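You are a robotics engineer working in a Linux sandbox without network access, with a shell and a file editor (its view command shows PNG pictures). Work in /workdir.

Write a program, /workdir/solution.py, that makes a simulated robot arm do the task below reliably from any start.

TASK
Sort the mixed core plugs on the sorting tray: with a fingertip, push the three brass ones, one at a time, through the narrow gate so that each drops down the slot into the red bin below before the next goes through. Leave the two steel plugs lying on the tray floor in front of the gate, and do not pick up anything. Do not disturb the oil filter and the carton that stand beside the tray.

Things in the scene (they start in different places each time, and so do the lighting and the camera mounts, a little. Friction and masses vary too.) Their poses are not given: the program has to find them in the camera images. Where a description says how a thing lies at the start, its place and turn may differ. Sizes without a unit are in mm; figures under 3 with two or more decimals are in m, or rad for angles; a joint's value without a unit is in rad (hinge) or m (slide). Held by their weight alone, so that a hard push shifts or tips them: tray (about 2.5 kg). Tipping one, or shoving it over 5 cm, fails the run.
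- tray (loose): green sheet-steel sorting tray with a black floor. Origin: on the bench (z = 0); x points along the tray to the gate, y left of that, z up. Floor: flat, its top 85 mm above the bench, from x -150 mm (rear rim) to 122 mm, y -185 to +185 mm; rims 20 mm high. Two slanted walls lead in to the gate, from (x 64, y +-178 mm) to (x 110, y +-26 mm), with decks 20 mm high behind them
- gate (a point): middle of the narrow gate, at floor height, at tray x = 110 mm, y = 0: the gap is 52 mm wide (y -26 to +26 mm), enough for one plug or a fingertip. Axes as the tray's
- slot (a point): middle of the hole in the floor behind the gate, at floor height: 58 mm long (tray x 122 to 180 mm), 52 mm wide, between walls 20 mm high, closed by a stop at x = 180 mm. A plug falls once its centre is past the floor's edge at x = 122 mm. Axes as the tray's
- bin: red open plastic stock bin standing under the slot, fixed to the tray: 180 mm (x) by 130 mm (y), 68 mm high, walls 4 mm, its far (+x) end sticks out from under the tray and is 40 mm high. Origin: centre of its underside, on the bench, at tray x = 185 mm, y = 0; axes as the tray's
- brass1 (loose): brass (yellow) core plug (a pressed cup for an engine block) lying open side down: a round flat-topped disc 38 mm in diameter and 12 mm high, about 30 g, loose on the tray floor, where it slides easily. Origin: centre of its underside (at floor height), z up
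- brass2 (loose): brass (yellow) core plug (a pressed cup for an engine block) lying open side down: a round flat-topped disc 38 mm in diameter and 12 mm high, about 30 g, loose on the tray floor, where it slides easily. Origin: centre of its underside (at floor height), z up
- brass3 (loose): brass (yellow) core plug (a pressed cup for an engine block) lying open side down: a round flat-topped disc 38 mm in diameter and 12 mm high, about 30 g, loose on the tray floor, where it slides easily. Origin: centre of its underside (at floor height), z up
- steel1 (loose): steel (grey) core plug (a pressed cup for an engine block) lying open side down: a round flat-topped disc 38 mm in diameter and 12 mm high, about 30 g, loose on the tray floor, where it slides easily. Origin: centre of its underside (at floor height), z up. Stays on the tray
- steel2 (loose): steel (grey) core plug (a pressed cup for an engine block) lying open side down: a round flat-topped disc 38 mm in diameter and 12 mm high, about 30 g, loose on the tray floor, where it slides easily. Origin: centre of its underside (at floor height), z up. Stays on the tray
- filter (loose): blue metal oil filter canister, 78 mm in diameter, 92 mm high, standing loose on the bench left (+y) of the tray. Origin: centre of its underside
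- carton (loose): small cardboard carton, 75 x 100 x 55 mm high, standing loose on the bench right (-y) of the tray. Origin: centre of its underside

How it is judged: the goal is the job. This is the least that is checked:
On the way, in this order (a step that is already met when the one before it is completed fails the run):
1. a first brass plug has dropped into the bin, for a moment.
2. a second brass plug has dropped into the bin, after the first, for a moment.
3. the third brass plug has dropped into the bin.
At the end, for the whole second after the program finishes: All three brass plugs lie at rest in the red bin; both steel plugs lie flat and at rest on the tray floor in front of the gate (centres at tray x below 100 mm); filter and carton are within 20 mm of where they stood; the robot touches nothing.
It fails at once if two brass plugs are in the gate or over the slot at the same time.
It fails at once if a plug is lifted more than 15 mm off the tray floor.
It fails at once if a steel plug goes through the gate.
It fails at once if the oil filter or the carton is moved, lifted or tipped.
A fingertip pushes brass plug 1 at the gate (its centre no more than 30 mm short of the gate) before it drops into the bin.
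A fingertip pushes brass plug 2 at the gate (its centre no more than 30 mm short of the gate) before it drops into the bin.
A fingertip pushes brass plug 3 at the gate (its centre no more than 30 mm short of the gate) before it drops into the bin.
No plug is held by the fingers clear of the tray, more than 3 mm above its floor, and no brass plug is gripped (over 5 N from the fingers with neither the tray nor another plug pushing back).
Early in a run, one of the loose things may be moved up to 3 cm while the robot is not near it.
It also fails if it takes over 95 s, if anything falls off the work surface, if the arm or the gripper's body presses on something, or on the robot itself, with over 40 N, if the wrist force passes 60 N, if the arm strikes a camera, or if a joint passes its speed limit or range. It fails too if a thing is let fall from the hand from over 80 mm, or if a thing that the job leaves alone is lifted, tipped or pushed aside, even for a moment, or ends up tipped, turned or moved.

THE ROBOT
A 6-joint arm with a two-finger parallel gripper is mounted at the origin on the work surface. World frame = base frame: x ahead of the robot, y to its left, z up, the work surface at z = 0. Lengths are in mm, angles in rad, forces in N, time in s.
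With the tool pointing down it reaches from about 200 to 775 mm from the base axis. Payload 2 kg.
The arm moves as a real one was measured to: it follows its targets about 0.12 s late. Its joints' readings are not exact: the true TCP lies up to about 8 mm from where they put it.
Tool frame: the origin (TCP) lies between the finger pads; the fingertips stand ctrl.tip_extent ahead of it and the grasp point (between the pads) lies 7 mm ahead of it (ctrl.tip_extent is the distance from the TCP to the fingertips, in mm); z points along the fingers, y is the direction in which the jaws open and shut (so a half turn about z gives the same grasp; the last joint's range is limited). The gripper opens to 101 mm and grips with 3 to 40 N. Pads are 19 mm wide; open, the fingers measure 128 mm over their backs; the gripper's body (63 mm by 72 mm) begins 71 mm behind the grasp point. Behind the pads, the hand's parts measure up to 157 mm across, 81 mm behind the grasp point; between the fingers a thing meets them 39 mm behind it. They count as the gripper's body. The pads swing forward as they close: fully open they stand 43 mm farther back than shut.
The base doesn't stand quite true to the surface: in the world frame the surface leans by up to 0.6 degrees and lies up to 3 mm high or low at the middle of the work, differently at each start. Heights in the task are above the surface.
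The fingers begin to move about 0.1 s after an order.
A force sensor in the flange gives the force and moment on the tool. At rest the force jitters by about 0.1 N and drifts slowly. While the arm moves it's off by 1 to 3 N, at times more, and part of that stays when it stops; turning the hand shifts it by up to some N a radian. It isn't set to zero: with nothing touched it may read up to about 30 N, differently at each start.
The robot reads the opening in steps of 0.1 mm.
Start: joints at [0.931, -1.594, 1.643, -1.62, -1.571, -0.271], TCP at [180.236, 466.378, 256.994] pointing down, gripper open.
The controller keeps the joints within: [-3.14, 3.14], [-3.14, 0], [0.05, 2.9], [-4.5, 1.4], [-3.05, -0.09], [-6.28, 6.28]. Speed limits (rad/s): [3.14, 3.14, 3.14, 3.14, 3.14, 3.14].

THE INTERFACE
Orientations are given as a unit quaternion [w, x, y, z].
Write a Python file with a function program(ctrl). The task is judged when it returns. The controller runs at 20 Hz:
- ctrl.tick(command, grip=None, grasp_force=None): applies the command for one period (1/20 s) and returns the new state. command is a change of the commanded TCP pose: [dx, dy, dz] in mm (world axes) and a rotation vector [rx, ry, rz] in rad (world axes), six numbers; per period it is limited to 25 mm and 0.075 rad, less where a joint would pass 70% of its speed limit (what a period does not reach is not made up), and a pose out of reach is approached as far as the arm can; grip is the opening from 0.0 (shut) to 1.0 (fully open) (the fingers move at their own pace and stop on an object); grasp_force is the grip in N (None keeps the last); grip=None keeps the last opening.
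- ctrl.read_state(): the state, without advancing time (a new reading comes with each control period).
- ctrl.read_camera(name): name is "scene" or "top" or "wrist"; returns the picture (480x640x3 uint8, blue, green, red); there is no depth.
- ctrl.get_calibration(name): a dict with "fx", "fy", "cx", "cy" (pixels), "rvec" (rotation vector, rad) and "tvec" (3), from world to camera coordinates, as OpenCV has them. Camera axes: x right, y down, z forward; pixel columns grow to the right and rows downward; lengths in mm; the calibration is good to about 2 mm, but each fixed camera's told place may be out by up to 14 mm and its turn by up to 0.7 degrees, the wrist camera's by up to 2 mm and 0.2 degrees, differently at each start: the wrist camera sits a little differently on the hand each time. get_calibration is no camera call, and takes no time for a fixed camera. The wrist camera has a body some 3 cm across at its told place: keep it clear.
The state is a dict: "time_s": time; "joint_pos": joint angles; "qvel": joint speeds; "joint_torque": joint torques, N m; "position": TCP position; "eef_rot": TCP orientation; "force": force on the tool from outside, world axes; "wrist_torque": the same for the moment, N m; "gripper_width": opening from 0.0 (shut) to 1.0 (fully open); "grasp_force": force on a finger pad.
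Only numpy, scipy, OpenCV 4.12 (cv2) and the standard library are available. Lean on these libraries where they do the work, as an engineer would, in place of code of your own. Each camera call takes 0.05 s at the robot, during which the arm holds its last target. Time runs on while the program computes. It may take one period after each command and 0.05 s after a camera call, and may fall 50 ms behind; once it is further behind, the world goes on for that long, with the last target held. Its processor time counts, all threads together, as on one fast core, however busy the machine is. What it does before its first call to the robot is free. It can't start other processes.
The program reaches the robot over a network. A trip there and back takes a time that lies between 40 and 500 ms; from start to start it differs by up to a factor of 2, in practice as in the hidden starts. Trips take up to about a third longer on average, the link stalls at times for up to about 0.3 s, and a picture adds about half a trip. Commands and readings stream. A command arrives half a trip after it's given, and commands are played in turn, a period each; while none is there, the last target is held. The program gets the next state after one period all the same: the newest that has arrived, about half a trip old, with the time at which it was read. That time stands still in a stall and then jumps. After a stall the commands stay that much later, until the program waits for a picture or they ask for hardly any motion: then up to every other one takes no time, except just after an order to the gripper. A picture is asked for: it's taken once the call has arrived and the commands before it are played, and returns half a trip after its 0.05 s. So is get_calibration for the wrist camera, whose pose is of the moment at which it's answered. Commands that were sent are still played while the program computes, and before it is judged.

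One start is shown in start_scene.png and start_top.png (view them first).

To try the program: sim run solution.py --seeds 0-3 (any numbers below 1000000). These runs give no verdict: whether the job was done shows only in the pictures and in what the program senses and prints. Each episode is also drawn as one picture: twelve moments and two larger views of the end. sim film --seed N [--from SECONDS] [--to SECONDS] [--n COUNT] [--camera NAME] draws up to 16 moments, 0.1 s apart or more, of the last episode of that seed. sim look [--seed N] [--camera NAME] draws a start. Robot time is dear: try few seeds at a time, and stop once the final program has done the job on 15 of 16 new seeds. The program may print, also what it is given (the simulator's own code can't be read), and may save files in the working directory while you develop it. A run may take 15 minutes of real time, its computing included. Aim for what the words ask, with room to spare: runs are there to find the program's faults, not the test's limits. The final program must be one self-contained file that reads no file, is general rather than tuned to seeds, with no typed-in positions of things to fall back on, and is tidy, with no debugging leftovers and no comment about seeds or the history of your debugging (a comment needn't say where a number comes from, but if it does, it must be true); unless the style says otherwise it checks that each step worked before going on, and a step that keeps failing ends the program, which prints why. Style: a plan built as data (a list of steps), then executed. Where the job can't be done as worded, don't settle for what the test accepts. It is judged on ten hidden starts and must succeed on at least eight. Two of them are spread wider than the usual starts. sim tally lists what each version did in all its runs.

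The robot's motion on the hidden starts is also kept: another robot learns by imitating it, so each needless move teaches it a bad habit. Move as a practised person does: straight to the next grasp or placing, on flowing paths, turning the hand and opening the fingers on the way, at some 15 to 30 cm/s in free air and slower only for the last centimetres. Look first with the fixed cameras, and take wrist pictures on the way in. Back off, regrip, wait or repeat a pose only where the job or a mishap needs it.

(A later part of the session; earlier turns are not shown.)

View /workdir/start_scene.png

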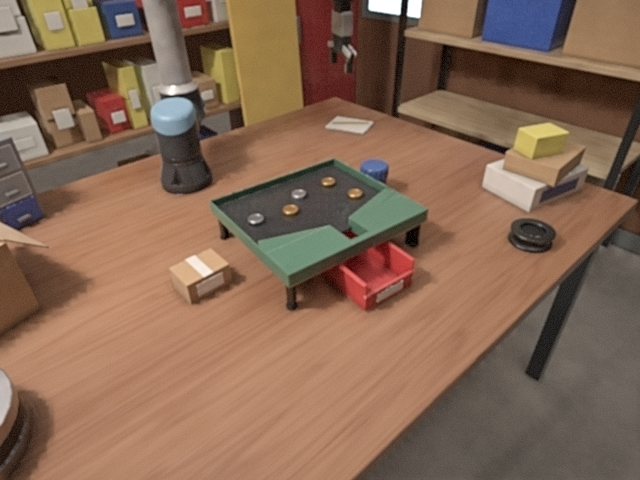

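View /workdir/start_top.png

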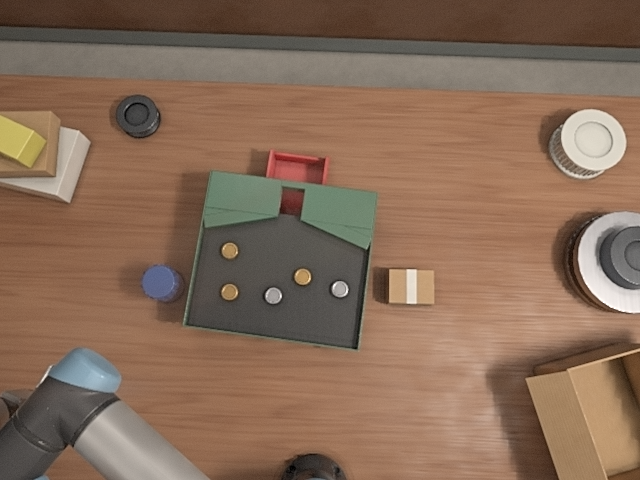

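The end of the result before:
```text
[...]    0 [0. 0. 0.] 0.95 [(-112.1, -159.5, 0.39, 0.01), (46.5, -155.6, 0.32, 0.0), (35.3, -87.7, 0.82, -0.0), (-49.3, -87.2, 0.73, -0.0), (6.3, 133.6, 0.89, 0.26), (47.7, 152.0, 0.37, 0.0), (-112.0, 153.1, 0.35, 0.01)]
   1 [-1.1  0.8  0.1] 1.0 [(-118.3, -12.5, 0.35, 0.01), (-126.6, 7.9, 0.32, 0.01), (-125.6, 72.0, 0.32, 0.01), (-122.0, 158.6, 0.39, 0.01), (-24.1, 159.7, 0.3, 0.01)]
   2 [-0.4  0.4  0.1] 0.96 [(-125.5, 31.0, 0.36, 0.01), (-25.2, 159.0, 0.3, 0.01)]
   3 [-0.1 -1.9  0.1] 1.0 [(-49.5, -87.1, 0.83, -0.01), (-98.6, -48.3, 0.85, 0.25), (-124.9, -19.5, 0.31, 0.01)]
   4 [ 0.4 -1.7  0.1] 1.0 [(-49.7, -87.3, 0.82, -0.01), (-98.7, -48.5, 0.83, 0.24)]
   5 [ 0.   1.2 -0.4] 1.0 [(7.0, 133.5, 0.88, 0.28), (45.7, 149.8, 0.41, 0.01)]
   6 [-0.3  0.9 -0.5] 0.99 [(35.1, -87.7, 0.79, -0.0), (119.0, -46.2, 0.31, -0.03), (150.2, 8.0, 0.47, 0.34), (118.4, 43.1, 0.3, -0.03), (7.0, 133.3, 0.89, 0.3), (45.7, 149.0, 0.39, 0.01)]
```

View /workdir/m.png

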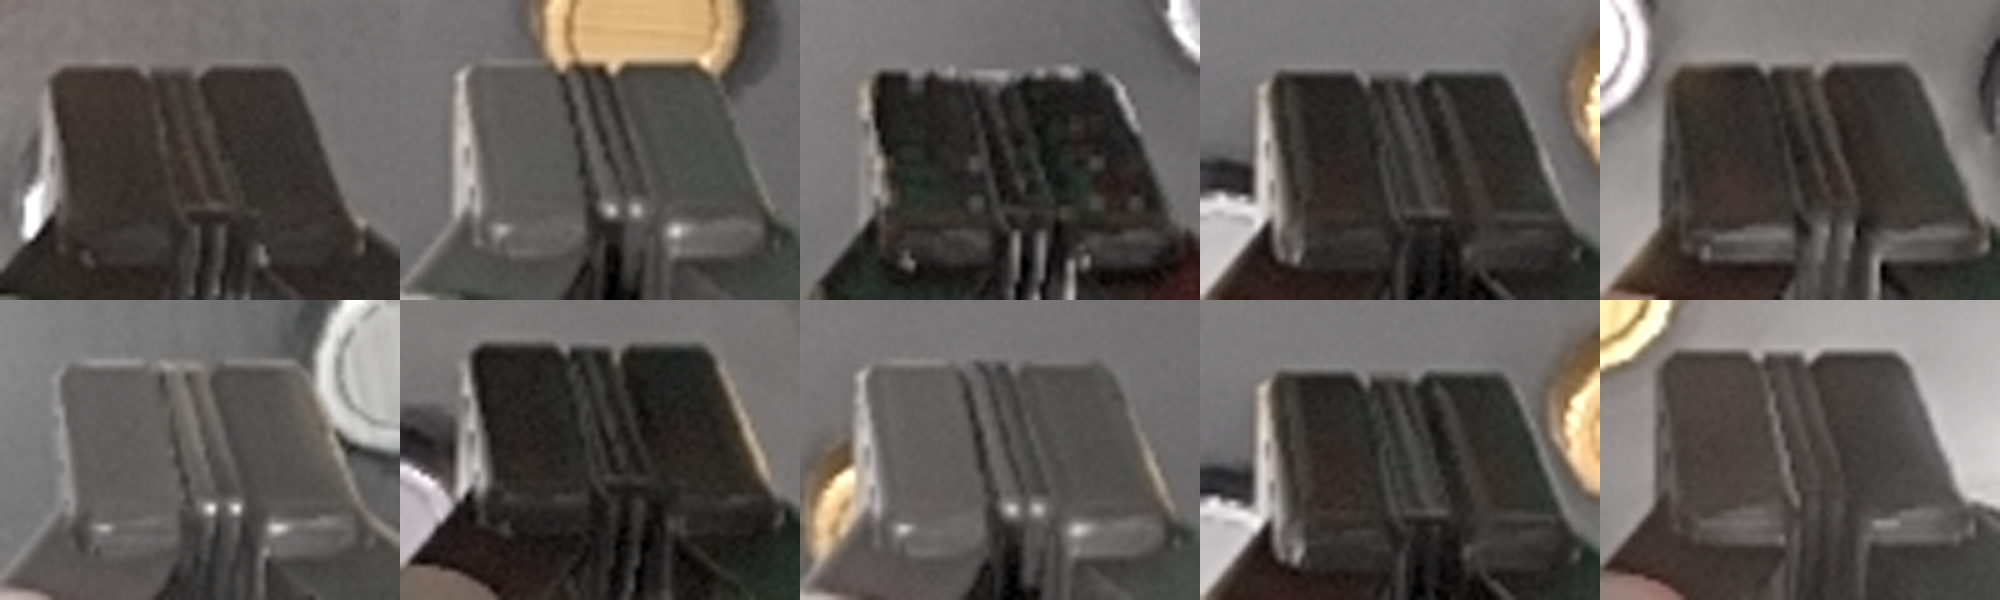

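```bash
cd /workdir; cat > solution.py <<'E'
"""Push the three brass core plugs through the tray's gate and leave the steel ones be.

The top camera finds the tray and the plugs. Wrist pictures, fitted to the tray's edges,
then place them relative to the hand, height and lean included. Each brass plug is pushed
by the flat side of the shut fingertips along one smooth route around the other plugs,
the hand turning with the route. Lengths are in mm, angles in rad, poses are 4x4 matrices.
"""
from dataclasses import dataclass
from typing import Callable, Optional

import cv2
import numpy as np
from scipy.interpolate import BPoly
from scipy.ndimage import gaussian_filter1d, maximum_filter
from scipy.optimize import least_squares, linear_sum_assignment
from scipy.spatial.transform import Rotation

# The tray, in its own frame.
FLOOR_Z, DECK_Z = 85.0, 105.0
GATE_X, BRINK_X, STOP_X, GATE_Y = 110.0, 122.0, 180.0, 26.0
OUTLINE = [(-153, -188), (195, -188), (195, 188), (-153, 188)]
FLOOR = [(-150, -185), (62, -185), (GATE_X, -GATE_Y), (BRINK_X, -GATE_Y),
         (BRINK_X, GATE_Y), (GATE_X, GATE_Y), (62, 185), (-150, 185)]
SLOT = [(BRINK_X, -GATE_Y), (STOP_X, -GATE_Y), (STOP_X, GATE_Y), (BRINK_X, GATE_Y)]
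# Edges to fit: start, end (greener side on the left), height of the edge, and height of
# the foot of the face below it, which is the colour boundary when that face is in sight.
EDGES = [(a, b, DECK_Z, None) for a, b in zip(OUTLINE, OUTLINE[1:] + OUTLINE[:1])] + [
    ((64, 178), (GATE_X, GATE_Y), DECK_Z, FLOOR_Z),
    ((GATE_X, -GATE_Y), (64, -178), DECK_Z, FLOOR_Z),
    (SLOT[3], SLOT[2], DECK_Z, None),
    (SLOT[2], SLOT[1], DECK_Z, None),
    (SLOT[1], SLOT[0], DECK_Z, None),
    ((BRINK_X, -20), (BRINK_X, 20), FLOOR_Z, None)]
PLUG_RADIUS, PLUG_HEIGHT = 19.0, 12.0
N_BRASS, N_STEEL = 3, 2

# The shut fingertips, and the part of the wrist picture that the hand hides.
TIP_HALF_DEPTH, TIP_HALF_WIDTH = 9.5, 13.0
HAND_IN_PICTURE = np.array([(340, 241), (404, 241), (425, 282), (460, 295), (492, 372), (640, 478),
                            (640, 480), (262, 480), (305, 380), (302, 298), (335, 280)])

# Pushing. Heights are those of the fingertips above the tray floor.
PUSH_HEIGHT, CLEAR_HEIGHT, HOVER_HEIGHT, OVERVIEW_HEIGHT = 5.0, 28.0, 42.0, 130.0
CONTACT = PLUG_RADIUS + TIP_HALF_DEPTH  # from the plug's centre back to the tool axis
STANDOFF = 6.0  # gap between fingertips and plug on landing
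DROP_X = BRINK_X + 12.0  # where the plug's centre is pushed to
STEER_LEAD = 14.0  # a plug rolls outward in a bend, so the hand turns this much earlier
MIN_CLEARANCE = 2.0

PERIOD = 0.05
FREE_SPEED, PUSH_SPEED, GATE_SPEED, TOUCH_SPEED = 270.0, 120.0, 70.0, 45.0
ACCELERATION, TURN_RATE, TURN_RADIUS = 700.0, 1.25, 120.0
FORCE_LIMIT = 10.0
ATTEMPTS = 3


class StepFailed(Exception):
    """A step did not have the effect it should have."""


# ---------------------------------------------------------------- geometry

def pose(rotvec=(0, 0, 0), shift=(0, 0, 0)):
    matrix = np.eye(4)
    matrix[:3, :3] = Rotation.from_rotvec(rotvec).as_matrix()
    matrix[:3, 3] = shift
    return matrix


def apply(matrix, points):
    return np.asarray(points, float) @ matrix[:3, :3].T + matrix[:3, 3]


def yaw_of(matrix):
    return np.arctan2(matrix[1, 0], matrix[0, 0])


def direction(angle):
    return np.stack([np.cos(angle), np.sin(angle)], axis=-1)


def sample(image, pixels):
    """Bilinear lookup at a (rows, columns, 2) array of pixel positions."""
    return cv2.remap(image, pixels.astype(np.float32), None, cv2.INTER_LINEAR,
                     borderMode=cv2.BORDER_REPLICATE)


def draw_map(layers, half, cell):
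    """A square map centred on the tray's origin, painted with (value, polygon) layers."""
    canvas = np.zeros((2 * half // cell + 1,) * 2, np.float32)
    for value, polygon in layers:
        corners = np.round((np.array(polygon) + half) / cell * 16).astype(np.int32)
        cv2.fillPoly(canvas, [corners], value, shift=4)
    return canvas


# ---------------------------------------------------------------- vision

class View:
    """A picture and the camera that took it."""

    def __init__(self, image, lens, camera_from_world, hidden=None):
        self.image = image
        self.lens = np.array([[lens["fx"], 0, lens["cx"]], [0, lens["fy"], lens["cy"]], [0, 0, 1]])
        self.camera_from_world = camera_from_world
        blue, green, red = cv2.split(image.astype(np.float32))
        self.greenness = green - red - 3 * np.maximum(blue - green - 5, 0)
        self.clear = np.zeros(image.shape[:2], np.float32)
        self.clear[3:-3, 3:-3] = 1
        if hidden is not None:
            cv2.fillPoly(self.clear, [hidden], 0)

    def project(self, frame, points):
        rays = apply(self.camera_from_world @ frame, points) @ self.lens.T
        return rays[..., :2] / rays[..., 2:]

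    def rectify(self, image, frame, z, half, cell):
        """The image as a map of the plane at height z of the frame (x along the columns)."""
        grid = np.array([[cell, 0, -half], [0, cell, -half], [0, 0, z], [0, 0, 1]])
        homography = self.lens @ (self.camera_from_world @ frame)[:3] @ grid
        return cv2.warpPerspective(image, homography, (2 * half // cell + 1,) * 2,
                                   flags=cv2.INTER_LINEAR | cv2.WARP_INVERSE_MAP)


def search_tray(view, centre, reach, yaws):
    """Rough pose of the tray within reach of centre, by matching its colour pattern."""
    half, cell = 200, 4
    pattern = draw_map([(2, OUTLINE), (1, FLOOR), (0, SLOT)], half, cell)
    shade = (np.clip(view.greenness / 25, -1, 1) + 1) * view.clear
    matches = []
    for yaw in yaws:
        frame = pose((0, 0, yaw), (*centre, 0))
        seen, clear = (view.rectify(image, frame, DECK_Z, half + reach, cell)
                       for image in (shade, view.clear))
        score = (2 * cv2.matchTemplate(seen, pattern, cv2.TM_CCORR)
                 - cv2.matchTemplate(clear, pattern ** 2, cv2.TM_CCORR))
        _, best, _, (column, row) = cv2.minMaxLoc(score)
        matches.append((best, frame @ pose(shift=(column * cell - reach, row * cell - reach, 0))))
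    return max(matches, key=lambda match: match[0])[1]


def edge_points(eye):
    """Points on the tray's colour boundaries as seen from eye, and the boundaries' directions."""
    points, tangents = [], []
    for start, end, top, foot in EDGES:
        length = np.linalg.norm(np.subtract(end, start))
        along = np.subtract(end, start) / length
        z = foot if (eye[:2] - start) @ (along[1], -along[0]) > 0 else top
        if z is not None:
            for distance in np.arange(7, length - 6, 5):
                points.append((*(start + distance * along), z))
                tangents.append((*along, 0))
    return np.array(points), np.array(tangents)


def fit_tray(view, guess, spread, reaches):
    """Refine the tray's pose on its edges, searching ever fewer pixels across them.

    spread says how far the guess may be out: three turns and three shifts.
    """
    def moved(change):
        return guess @ pose(change[:3], change[3:] + (0, 0, FLOOR_Z)) @ pose(shift=(0, 0, -FLOOR_Z))

    def misses(change):
        return np.sum((view.project(moved(change), points) - found) * normals, axis=1)

    change = np.zeros(6)
    for reach in reaches:
        tray = moved(change)
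        points, tangents = edge_points(np.linalg.inv(view.camera_from_world @ tray)[:3, 3])
        pixels = view.project(tray, points)
        normals = (view.project(tray, points + tangents) - pixels)[:, ::-1] * (-1, 1)
        normals /= np.linalg.norm(normals, axis=1, keepdims=True)
        offsets = np.arange(-reach - 2, reach + 2.1, 0.25)
        scans = pixels[:, None] + offsets[:, None] * normals[:, None]
        fall = -4 * gaussian_filter1d(sample(view.greenness, scans), 3, axis=1, order=1)
        offset = offsets[fall.argmax(axis=1)]
        in_sight = sample(view.clear, scans).min(axis=1) > 0.99
        good = in_sight & (fall.max(axis=1) > 2) & (abs(offset) <= reach)
        if good.sum() < 15:
            raise StepFailed("the tray's edges are not in the picture")
        found = (pixels + offset[:, None] * normals)[good]
        points, normals = points[good], normals[good]
        weights = 1.0
        for _ in range(3):
            change = least_squares(lambda c: np.r_[weights * misses(c), 2 * c / spread],
                                   change, x_scale=spread, method="lm").x
            weights = 1 / np.hypot(1, 5 * misses(change) / reach)
    if np.sum(abs(misses(change)) < 1.5) < 0.6 * in_sight.sum():
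        raise StepFailed("the tray's edges are not where they should be")
    return moved(change)


@dataclass(eq=False)
class Plug:
    place: np.ndarray  # tray x, y
    yellowness: float
    brass: bool
    fresh: bool = True  # seen in the latest picture


def find_plugs(view, tray):
    """The plugs in full sight at floor level: circles of their size, brighter inside."""
    half, z = 190, FLOOR_Z + PLUG_HEIGHT - 1
    colour = view.rectify(view.image, tray, z, half, 1).astype(np.float32)
    light = cv2.GaussianBlur(np.log(colour.max(axis=2) + 20), (0, 0), 1.0)
    slope_x, slope_y = cv2.Sobel(light, -1, 1, 0) / 8, cv2.Sobel(light, -1, 0, 1) / 8
    steepness = np.hypot(slope_x, slope_y) + 0.02
    y, x = np.mgrid[-22:23, -22:23]
    radius = np.hypot(x, y) + 1e-9
    ring = np.exp(-((radius - (PLUG_RADIUS - 1)) / 1.2) ** 2)
    ring /= ring.sum()
    score = -(cv2.filter2D(slope_x / steepness, -1, ring * x / radius)
              + cv2.filter2D(slope_y / steepness, -1, ring * y / radius))
    open_map = draw_map([(1, FLOOR), (1, SLOT)], half, 1) * view.rectify(view.clear, tray, z, half, 1)
    possible = cv2.erode(open_map, np.ones((25, 25), np.uint8), borderValue=0) > 0.99
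    plugs = []
    for row, column in np.argwhere(possible & (score > 0.6) & (score == maximum_filter(score, 25))):
        peak = np.maximum(score[row - 2:row + 3, column - 2:column + 3] - 0.8 * score[row, column], 0)
        nudge = [np.average(axis[20:25, 20:25], weights=peak) for axis in (x, y)]
        blue, _, red = colour[row - 12:row + 13, column - 12:column + 13].mean(axis=(0, 1))
        yellowness = (red - blue) / (red + blue)
        plugs.append(Plug(np.array([column, row]) - half + nudge, yellowness, yellowness > 0.09))
    return plugs


def track_plugs(known, seen):
    """Update the known plugs from those seen; return the seen ones that match none."""
    too_far = 60.0
    cost = np.array([[np.linalg.norm(old.place - new.place) + 25 * (old.brass != new.brass)
                      for new in seen] for old in known]).reshape(len(known), len(seen))
    strays = list(seen)
    for plug in known:
        plug.fresh = False
    for i, j in zip(*linear_sum_assignment(np.minimum(cost, too_far))):
        if cost[i, j] < too_far:
            known[i].place, known[i].fresh = seen[j].place, True
            strays.remove(seen[j])
    return strays


# ---------------------------------------------------------------- routes

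@dataclass
class Route:
    """A Bezier curve for a plug's centre, from where it lies to the slot."""
    plug: Plug
    shape: np.ndarray  # the free control points
    cost: float
    clearance: float

    def course(self):
        """Places of the tool axis and headings of the hand, from the landing to the drop."""
        centres, headings, _ = trace(self.plug.place, self.shape[None], FINE_BASIS)
        centres, headings = centres[0], headings[0]
        axis = centres - CONTACT * direction(headings)
        landing = axis[0] - STANDOFF * direction(headings[0])
        return np.column_stack([np.vstack([landing, axis]), np.r_[headings[0], headings]])


def bezier_basis(count):
    return BPoly(np.eye(6)[:, None], [0, 1])(np.linspace(0, 1, count)).astype(np.float32)


def wall_distances():
    free = draw_map([(1, FLOOR), (1, SLOT)], MAP_HALF, 1).astype(np.uint8)
    inside, outside = (cv2.distanceTransform(mask, cv2.DIST_L2, cv2.DIST_MASK_PRECISE)
                       for mask in (free, 1 - free))
    return np.where(free, inside - 1, -outside)


MAP_HALF = 230
WALL_DISTANCE = wall_distances()
COARSE_BASIS, FINE_BASIS = bezier_basis(32), bezier_basis(160)
TIP_OUTLINE = np.array([(-1, -1), (-1, 0), (-1, 1), (0, -1), (0, 1), (1, -1), (1, 1)]) * (
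    TIP_HALF_DEPTH, TIP_HALF_WIDTH)


def trace(start, shapes, basis):
    """Plug centres, hand headings and step lengths along a batch of routes."""
    ends = np.broadcast_to([start, (GATE_X - 15, 0), (DROP_X, 0)], shapes.shape)
    centres = basis @ np.concatenate([ends[:, :1], shapes, ends[:, 1:]], axis=1, dtype=np.float32)
    velocity = np.gradient(centres, axis=1, edge_order=2)
    steps = np.hypot(velocity[..., 0], velocity[..., 1]) + 1e-3
    headings = np.unwrap(np.arctan2(velocity[..., 1], velocity[..., 0])[:, ::-1])[:, ::-1]
    keep = np.exp(-steps / STEER_LEAD)
    bearings = (headings[:, :-1] + headings[:, 1:]) / 2
    for i in range(len(basis) - 2, -1, -1):
        headings[:, i] = keep[:, i] * headings[:, i + 1] + (1 - keep[:, i]) * bearings[:, i]
    return centres, headings, steps


def rate_routes(start, shapes, distances):
    """Cost and least clearance of each route: short, gently bent and roomy is best."""
    centres, headings, steps = trace(start, shapes, COARSE_BASIS)
    ahead = direction(headings)
    left = ahead[..., ::-1] * np.float32([-1, 1])
    axis = centres - CONTACT * ahead
    axis[:, 0] -= STANDOFF * ahead[:, 0]
    tip_room = np.min([sample(distances, axis + x * ahead + y * left + MAP_HALF)
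                       for x, y in TIP_OUTLINE.tolist()], axis=0)
    plug_room = sample(distances, centres + MAP_HALF) - PLUG_RADIUS
    # A plug that starts close to something only has to move away from it.
    travelled = np.cumsum(steps, axis=1) - steps
    plug_room += np.maximum(6 - plug_room[:, :1], 0) * np.exp(-travelled / 25)
    room = np.minimum(tip_room, plug_room)
    clearance = room.min(axis=1)
    bends = np.gradient(headings, axis=1) / steps
    cost = (np.sum(steps * (1 + (70 * bends) ** 2 + (np.maximum(16 - room, 0) / 5) ** 2), axis=1)
            + 15 * np.maximum(6.5 - clearance, 0) ** 2 + 2000 * (clearance < MIN_CLEARANCE)
            + 2000 * np.maximum(abs(headings).max(axis=1) - 2.2, 0))
    return cost, clearance


def plan_route(plug, plugs, previous=None, effort=1):
    """The best route for a plug past the others, searched afresh or near a previous one."""
    grid = np.arange(-MAP_HALF, MAP_HALF + 1, dtype=np.float32)
    distances = WALL_DISTANCE
    for other in plugs:
        if other is not plug:
            x, y = other.place.tolist()
            distances = np.minimum(distances, np.hypot(grid - x, grid[:, None] - y) - PLUG_RADIUS)
    random = np.random.default_rng(0)
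    if previous is None:
        straight = np.linspace(plug.place, (GATE_X - 15, 0), 5)[1:4]
        scatter = random.uniform(10, 110, (900 * effort, 1, 1))
        shapes = straight + scatter * random.normal(size=(len(scatter), 3, 2))
        strides = np.geomspace(35, 3, 7 * effort)
    else:
        shapes, strides = previous.shape[None], (6, 3)
    for stride in strides:
        best = shapes[np.argsort(rate_routes(plug.place, shapes, distances)[0])[:10 * effort]]
        parents = np.resize(best, (200 * effort, 3, 2))
        shapes = np.concatenate([best, parents + stride * random.normal(size=parents.shape)])
    cost, clearance = rate_routes(plug.place, shapes, distances)
    winner = cost.argmin()
    return Route(plug, shapes[winner], cost[winner], clearance[winner])


def easiest_route(plugs):
    """The route of the brass plug that is easiest to bring to the gate now."""
    for effort in (1, 4):
        route = min((plan_route(plug, plugs, effort=effort) for plug in plugs if plug.brass),
                    key=lambda candidate: candidate.cost)
        if route.clearance >= 2 * MIN_CLEARANCE:
            break
    if route.clearance < MIN_CLEARANCE:
        raise StepFailed("no brass plug has a free route to the gate")
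    return route


# ---------------------------------------------------------------- motion

def rounded(corners, radii):
    """Points along a polyline whose inner corners are rounded off."""
    corners = np.array(corners, float)
    points = [corners[0]]
    blend = np.linspace(0, 1, 12)[:, None]
    for before, corner, after, radius in zip(corners, corners[1:], corners[2:], radii):
        enter, leave = (corner + (end - corner) * radius / max(np.linalg.norm((end - corner)[:3]), 2 * radius)
                        for end in (before, after))
        points.extend((1 - blend) ** 2 * enter + 2 * blend * (1 - blend) * corner + blend ** 2 * leave)
    return np.array(points + [corners[-1]])


def schedule(path, speeds):
    """One target (x, y, z, yaw) per period along a path, from rest to rest within speed limits."""
    spans = np.linalg.norm(np.diff(path, axis=0) * (1, 1, 1, TURN_RADIUS), axis=1)
    along = np.r_[0, np.cumsum(spans + 1e-6)]
    fine, step = np.linspace(0, along[-1], int(along[-1]) + 3, retstep=True)
    points = np.column_stack([np.interp(fine, along, column) for column in path.T])
    limit = np.interp(fine, along, np.broadcast_to(speeds, len(path)))
    limit = np.minimum(limit, TURN_RATE / (abs(np.gradient(points[:, 3], step)) + 1e-9))
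    limit[[0, -1]] = 0
    ramp = 2 * ACCELERATION * fine
    squared = np.minimum(np.minimum.accumulate(limit ** 2 - ramp) + ramp,
                         np.minimum.accumulate((limit ** 2 + ramp)[::-1])[::-1] - ramp)
    speed = np.sqrt(np.maximum(squared, 0))
    times = np.r_[0, np.cumsum(2 * step / (speed[:-1] + speed[1:]))]
    ticks = np.linspace(0, times[-1], int(times[-1] / PERIOD) + 2)[1:]
    return np.column_stack([np.interp(ticks, times, column) for column in points.T])


class Arm:
    """The arm with its hand pointing down. Targets are the fingertips' x, y, z and the hand's yaw."""

    def __init__(self, ctrl):
        self.ctrl = ctrl
        self.lens = ctrl.get_calibration("wrist")
        self.camera_from_hand = pose(self.lens["rvec"], self.lens["tvec"]) @ self.hand()
        self.target = self.reading()

    def hand(self):
        state = self.ctrl.read_state()
        return pose(Rotation.from_quat(state["eef_rot"], scalar_first=True).as_rotvec(), state["position"])

    def reading(self):
        hand = self.hand()
        return np.r_[hand[:3, 3] - (0, 0, self.ctrl.tip_extent), yaw_of(hand)]

    def force(self):
        """The force in the hand's axes, in which the sensor's offset stays put."""
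        return self.ctrl.read_state()["force"] @ self.hand()[:3, :3]

    def command(self, target):
        x, y, z, yaw = target - self.target
        self.ctrl.tick([x, y, z, 0, 0, yaw], grip=0.0)
        self.target = target

    def follow(self, path, speeds=FREE_SPEED, guarded=False):
        """Move through the path's points. A guarded move draws back from anything solid."""
        unloaded = self.force()
        sent = [self.target]
        for target in schedule(np.vstack([self.target, path]), speeds):
            self.command(target)
            sent.append(target)
            load = np.linalg.norm(self.force() - unloaded)
            if guarded and load > FORCE_LIMIT:
                for earlier in sent[-3:-14:-2]:
                    self.command(earlier)
                raise StepFailed(f"the fingertips met {load:.0f} N of resistance")

    def look(self):
        """A wrist picture, taken once the arm has caught up with its target."""
        for _ in range(ATTEMPTS):
            for _ in range(3):
                self.command(self.target)
            image = self.ctrl.read_camera("wrist")
            if np.linalg.norm((self.reading() - self.target)[:3]) < 1.0:
                return View(image, self.lens, self.camera_from_hand @ np.linalg.inv(self.hand()),
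                            HAND_IN_PICTURE)
        self.target = np.r_[self.reading()[:3], self.target[3]]
        raise StepFailed("the arm did not reach its target")


# ---------------------------------------------------------------- the job

class Job:
    """What is known of the scene, and the steps that act on it."""

    def __init__(self, ctrl):
        self.ctrl = ctrl
        self.arm = Arm(ctrl)
        self.tray = None  # the tray's pose as last measured from above it or at the gate
        self.tray_at_plug = None  # the same from behind the plug, where the arm's error differs
        self.plugs = []
        self.route = None

    def targets(self, tray, course, height):
        """Arm targets for (x, y, heading) rows in the tray's frame, at a height above its floor."""
        course = np.asarray(course, float)
        points = course.copy()
        points[..., 2] = FLOOR_Z + height
        return np.concatenate([apply(tray, points), course[..., 2:] + yaw_of(tray)], axis=-1)

    def travel(self, course, height):
        """Go to a place over the tray, rising clear of its walls first if down among them."""
        here = self.arm.target
        goal = self.targets(self.tray, course, height)
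        rise = HOVER_HEIGHT + FLOOR_Z - apply(np.linalg.inv(self.tray), here[:3])[2]
        if rise > HOVER_HEIGHT - CLEAR_HEIGHT:
            self.arm.follow(rounded([here, here + (0, 0, rise, 0), goal], [rise / 2]))
        else:
            self.arm.follow([goal])

    def look_closely(self):
        """Take a wrist picture; return it with the tray's pose in it."""
        view = self.arm.look()
        return view, fit_tray(view, self.tray, np.array([0.002, 0.002, 0.006, 2.5, 2.5, 0.4]), (10, 4, 2.5))

    def survey(self):
        """Find the tray and all five plugs with the top camera, and choose the first plug."""
        lens = self.ctrl.get_calibration("top")
        view = View(self.ctrl.read_camera("top"), lens, pose(lens["rvec"], lens["tvec"]))
        mid_reach = (490, 0)
        rough = search_tray(view, mid_reach, 320, np.radians(np.arange(-70, 71, 5)))
        self.tray = fit_tray(view, rough, np.array([0.005, 0.005, 0.1, 20, 20, 10]), (6, 3, 2))
        self.plugs = sorted(find_plugs(view, self.tray), key=lambda plug: -plug.yellowness)
        if len(self.plugs) != N_BRASS + N_STEEL:
            raise StepFailed(f"the top camera shows {len(self.plugs)} plugs on the tray")
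        if self.plugs[N_BRASS - 1].yellowness - self.plugs[N_BRASS].yellowness < 0.05:
            raise StepFailed("brass and steel cannot be told apart")
        for rank, plug in enumerate(self.plugs):
            plug.brass = rank < N_BRASS
        self.route = easiest_route(self.plugs)

    def overview(self):
        """Measure the tray's pose from above it, on the way to the chosen plug."""
        _, y, heading = self.route.course()[0] if self.route else (0, 0, 0)
        self.travel((10, 0.4 * y, np.clip(0.4 * heading, -0.4, 0.4)), OVERVIEW_HEIGHT)
        view = self.arm.look()
        rough = search_tray(view, self.tray[:2, 3], 80, yaw_of(self.tray) + np.radians(np.arange(-12, 13, 3)))
        self.tray = fit_tray(view, rough, np.array([0.015, 0.015, 0.1, 20, 20, 10]), (16, 8, 4, 2.5))
        track_plugs(self.plugs, find_plugs(view, self.tray))

    def reroute(self):
        """Adapt the route to where the plugs now lie, or choose a new one."""
        if self.route:
            adapted = plan_route(self.route.plug, self.plugs, self.route)
            if adapted.cost < 1.25 * self.route.cost and adapted.clearance >= MIN_CLEARANCE:
                self.route = adapted
                return
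        self.route = easiest_route(self.plugs)

    def line_up(self):
        """Hover behind the next brass plug and see where exactly it lies."""
        self.reroute()
        for _ in range(ATTEMPTS):
            landing = self.route.course()[0]
            self.travel(landing, HOVER_HEIGHT)
            view, self.tray_at_plug = self.look_closely()
            track_plugs(self.plugs, find_plugs(view, self.tray_at_plug))
            self.reroute()
            if not self.route.plug.fresh and np.linalg.norm((self.route.course()[0] - landing)[:2]) < 20:
                break
            if self.route.plug.fresh and np.linalg.norm((self.route.course()[0] - landing) * (1, 1, 60)) < 45:
                return
        raise StepFailed("the brass plug is not in front of the fingertips")

    def push(self):
        """Come down behind the plug and push it along its route over the brink of the slot."""
        course = self.route.course()
        share = np.linspace(0, 1, len(course))[:, None]
        path = ((1 - share) * self.targets(self.tray_at_plug, course, PUSH_HEIGHT)
                + share * self.targets(self.tray, course, PUSH_HEIGHT))
        above = self.targets(self.tray_at_plug, course[0], CLEAR_HEIGHT)
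        descent = rounded([self.arm.target, above, path[0], 2 * path[1] - path[0]], [6, STANDOFF - 1])[:-1]
        descent_speeds = np.interp(descent[:, 2] - path[0, 2], (3, 20), (TOUCH_SPEED, PUSH_SPEED))
        push_speeds = np.interp(course[1:, 0] + CONTACT, (GATE_X - 45, GATE_X - 15), (PUSH_SPEED, GATE_SPEED))
        push_speeds[0] = TOUCH_SPEED
        self.arm.follow(np.vstack([descent, path[1:]]), np.r_[PUSH_SPEED, descent_speeds, push_speeds], guarded=True)

    def confirm_drop(self):
        """See that the plug has left the floor and that the gate is free for the next."""
        view, self.tray = self.look_closely()
        pushed, self.route = self.route.plug, None
        others = [plug for plug in self.plugs if plug is not pushed]
        for stray in track_plugs(others, find_plugs(view, self.tray)):
            if stray.brass:
                pushed.place = stray.place
                raise StepFailed("the brass plug is still on the tray")
        self.plugs = others

    def withdraw(self):
        """Lift the hand away and see that only the steel plugs are left."""
        self.travel((40, 0, 0), OVERVIEW_HEIGHT)
        view, tray = self.look_closely()
        if any(plug.brass for plug in find_plugs(view, tray)):
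            raise StepFailed("a brass plug is still on the tray")


@dataclass
class Step:
    name: str
    action: Callable
    resume_at: Optional[str] = None  # the step to go back to after a failure; None: this one


def build_plan(job):
    plan = [Step("survey", job.survey), Step("overview", job.overview)]
    for number in range(1, N_BRASS + 1):
        first = f"line up on brass plug {number}"
        plan += [Step(first, job.line_up),
                 Step(f"push brass plug {number}", job.push, first),
                 Step(f"confirm drop {number}", job.confirm_drop, first)]
    return plan + [Step("withdraw", job.withdraw)]


def program(ctrl):
    job = Job(ctrl)
    plan = build_plan(job)
    for step in plan:
        step.action()
E
cat > simplan.py <<'E'
import solution as S, numpy as np, time, sys
import matplotlib
E
cat > simplan.py <<'E'
import solution as S, numpy as np, time, sys, cv2
rng=np.random.default_rng(1);wide=int(sys.argv[1]);N=int(sys.argv[2])
fails=0;cl=[];ts=[];ims=[];turn=[];bend=[]
for n in range(N):
    P=[]
    while len(P)<5:
        p=rng.uniform((-103,-138),(36,138))
        if all(np.linalg.norm(p-q)>61 for q in P):P.append(p)
    if wide:
        while True:
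            k=rng.integers(5);q=P[k]+rng.uniform(15,30)*S.direction(rng.uniform(0,7))
            if all(np.linalg.norm(q-P[j])>42 for j in range(5) if j!=k) and S.WALL_DISTANCE[int(q[1])+230,int(q[0])+230]>22:P[k]=q;break
    plugs=[S.Plug(p,0,i<3) for i,p in enumerate(P)]
    im=cv2.cvtColor((S.WALL_DISTANCE>=0).astype(np.uint8)*60,cv2.COLOR_GRAY2BGR)
    for p in plugs: cv2.circle(im,tuple((p.place+230).astype(int)),19,(0,200,255) if p.brass else (200,200,200),-1)
    worst=99
    for k in range(3):
        t=time.process_time()
        try:r=S.easiest_route(plugs)
        except S.StepFailed: fails+=1;worst=-1;break
        ts.append(time.process_time()-t);cl.append(r.clearance);worst=min(worst,r.clearance);c=r.course()
        turn.append(abs(np.diff(c[:,2])).sum())
        col=[(0,0,255),(0,255,0),(255,100,0)][k]
        cen=c[1:,:2]+S.CONTACT*S.direction(c[1:,2]);bend.append((abs(np.diff(c[1:,2]))/np.linalg.norm(np.diff(cen,axis=0),axis=1)).max())
        cv2.polylines(im,[(cen+230).astype(np.int32)],False,col,2)
        cv2.polylines(im,[cv2.boxPoints(((c[0,0]+230,c[0,1]+230),(19,26),np.degrees(c[0,2]))).astype(np.int32)],True,col,1)
        plugs.remove(r.plug)
    cv2.putText(im,'%.1f'%worst,(70,70),0,.6,(255,255,255));ims.append((worst,im[30:430,60:420]))
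print(fails,N,np.percentile(cl,[0,1,5,20,50]),np.percentile(ts,[50,90,100]),'turn',np.percentile(turn,[50,90,99]),'rad',1/np.percentile(bend,[50,90,99,100]))
o=[i for _,i in ims[:5]]+[i for _,i in sorted(ims,key=lambda a:a[0])[:10]]
cv2.imwrite('m.png',np.vstack([np.hstack(o[i:i+5]) for i in (0,5,10)]))
E
python3 simplan.py 0 200; python3 simplan.py 1 200
```

View /workdir/m.png

```text
0 200 [3.40014982 5.02901156 6.1875     6.71875    6.84375   ] [0.05008162 0.08570572 0.23237577] turn [0.82763144 1.58232448 2.73316324] rad [88.2018952  45.92754597 24.82624633  4.33466926]
2 200 [2.66785192 4.0228014  5.99825001 6.6875     6.84375   ] [0.04862297 0.08059699 0.36062897] turn [0.82197195 1.7343117  2.72740637] rad [87.80526096 43.38613926 22.3051724   9.49332552]
```

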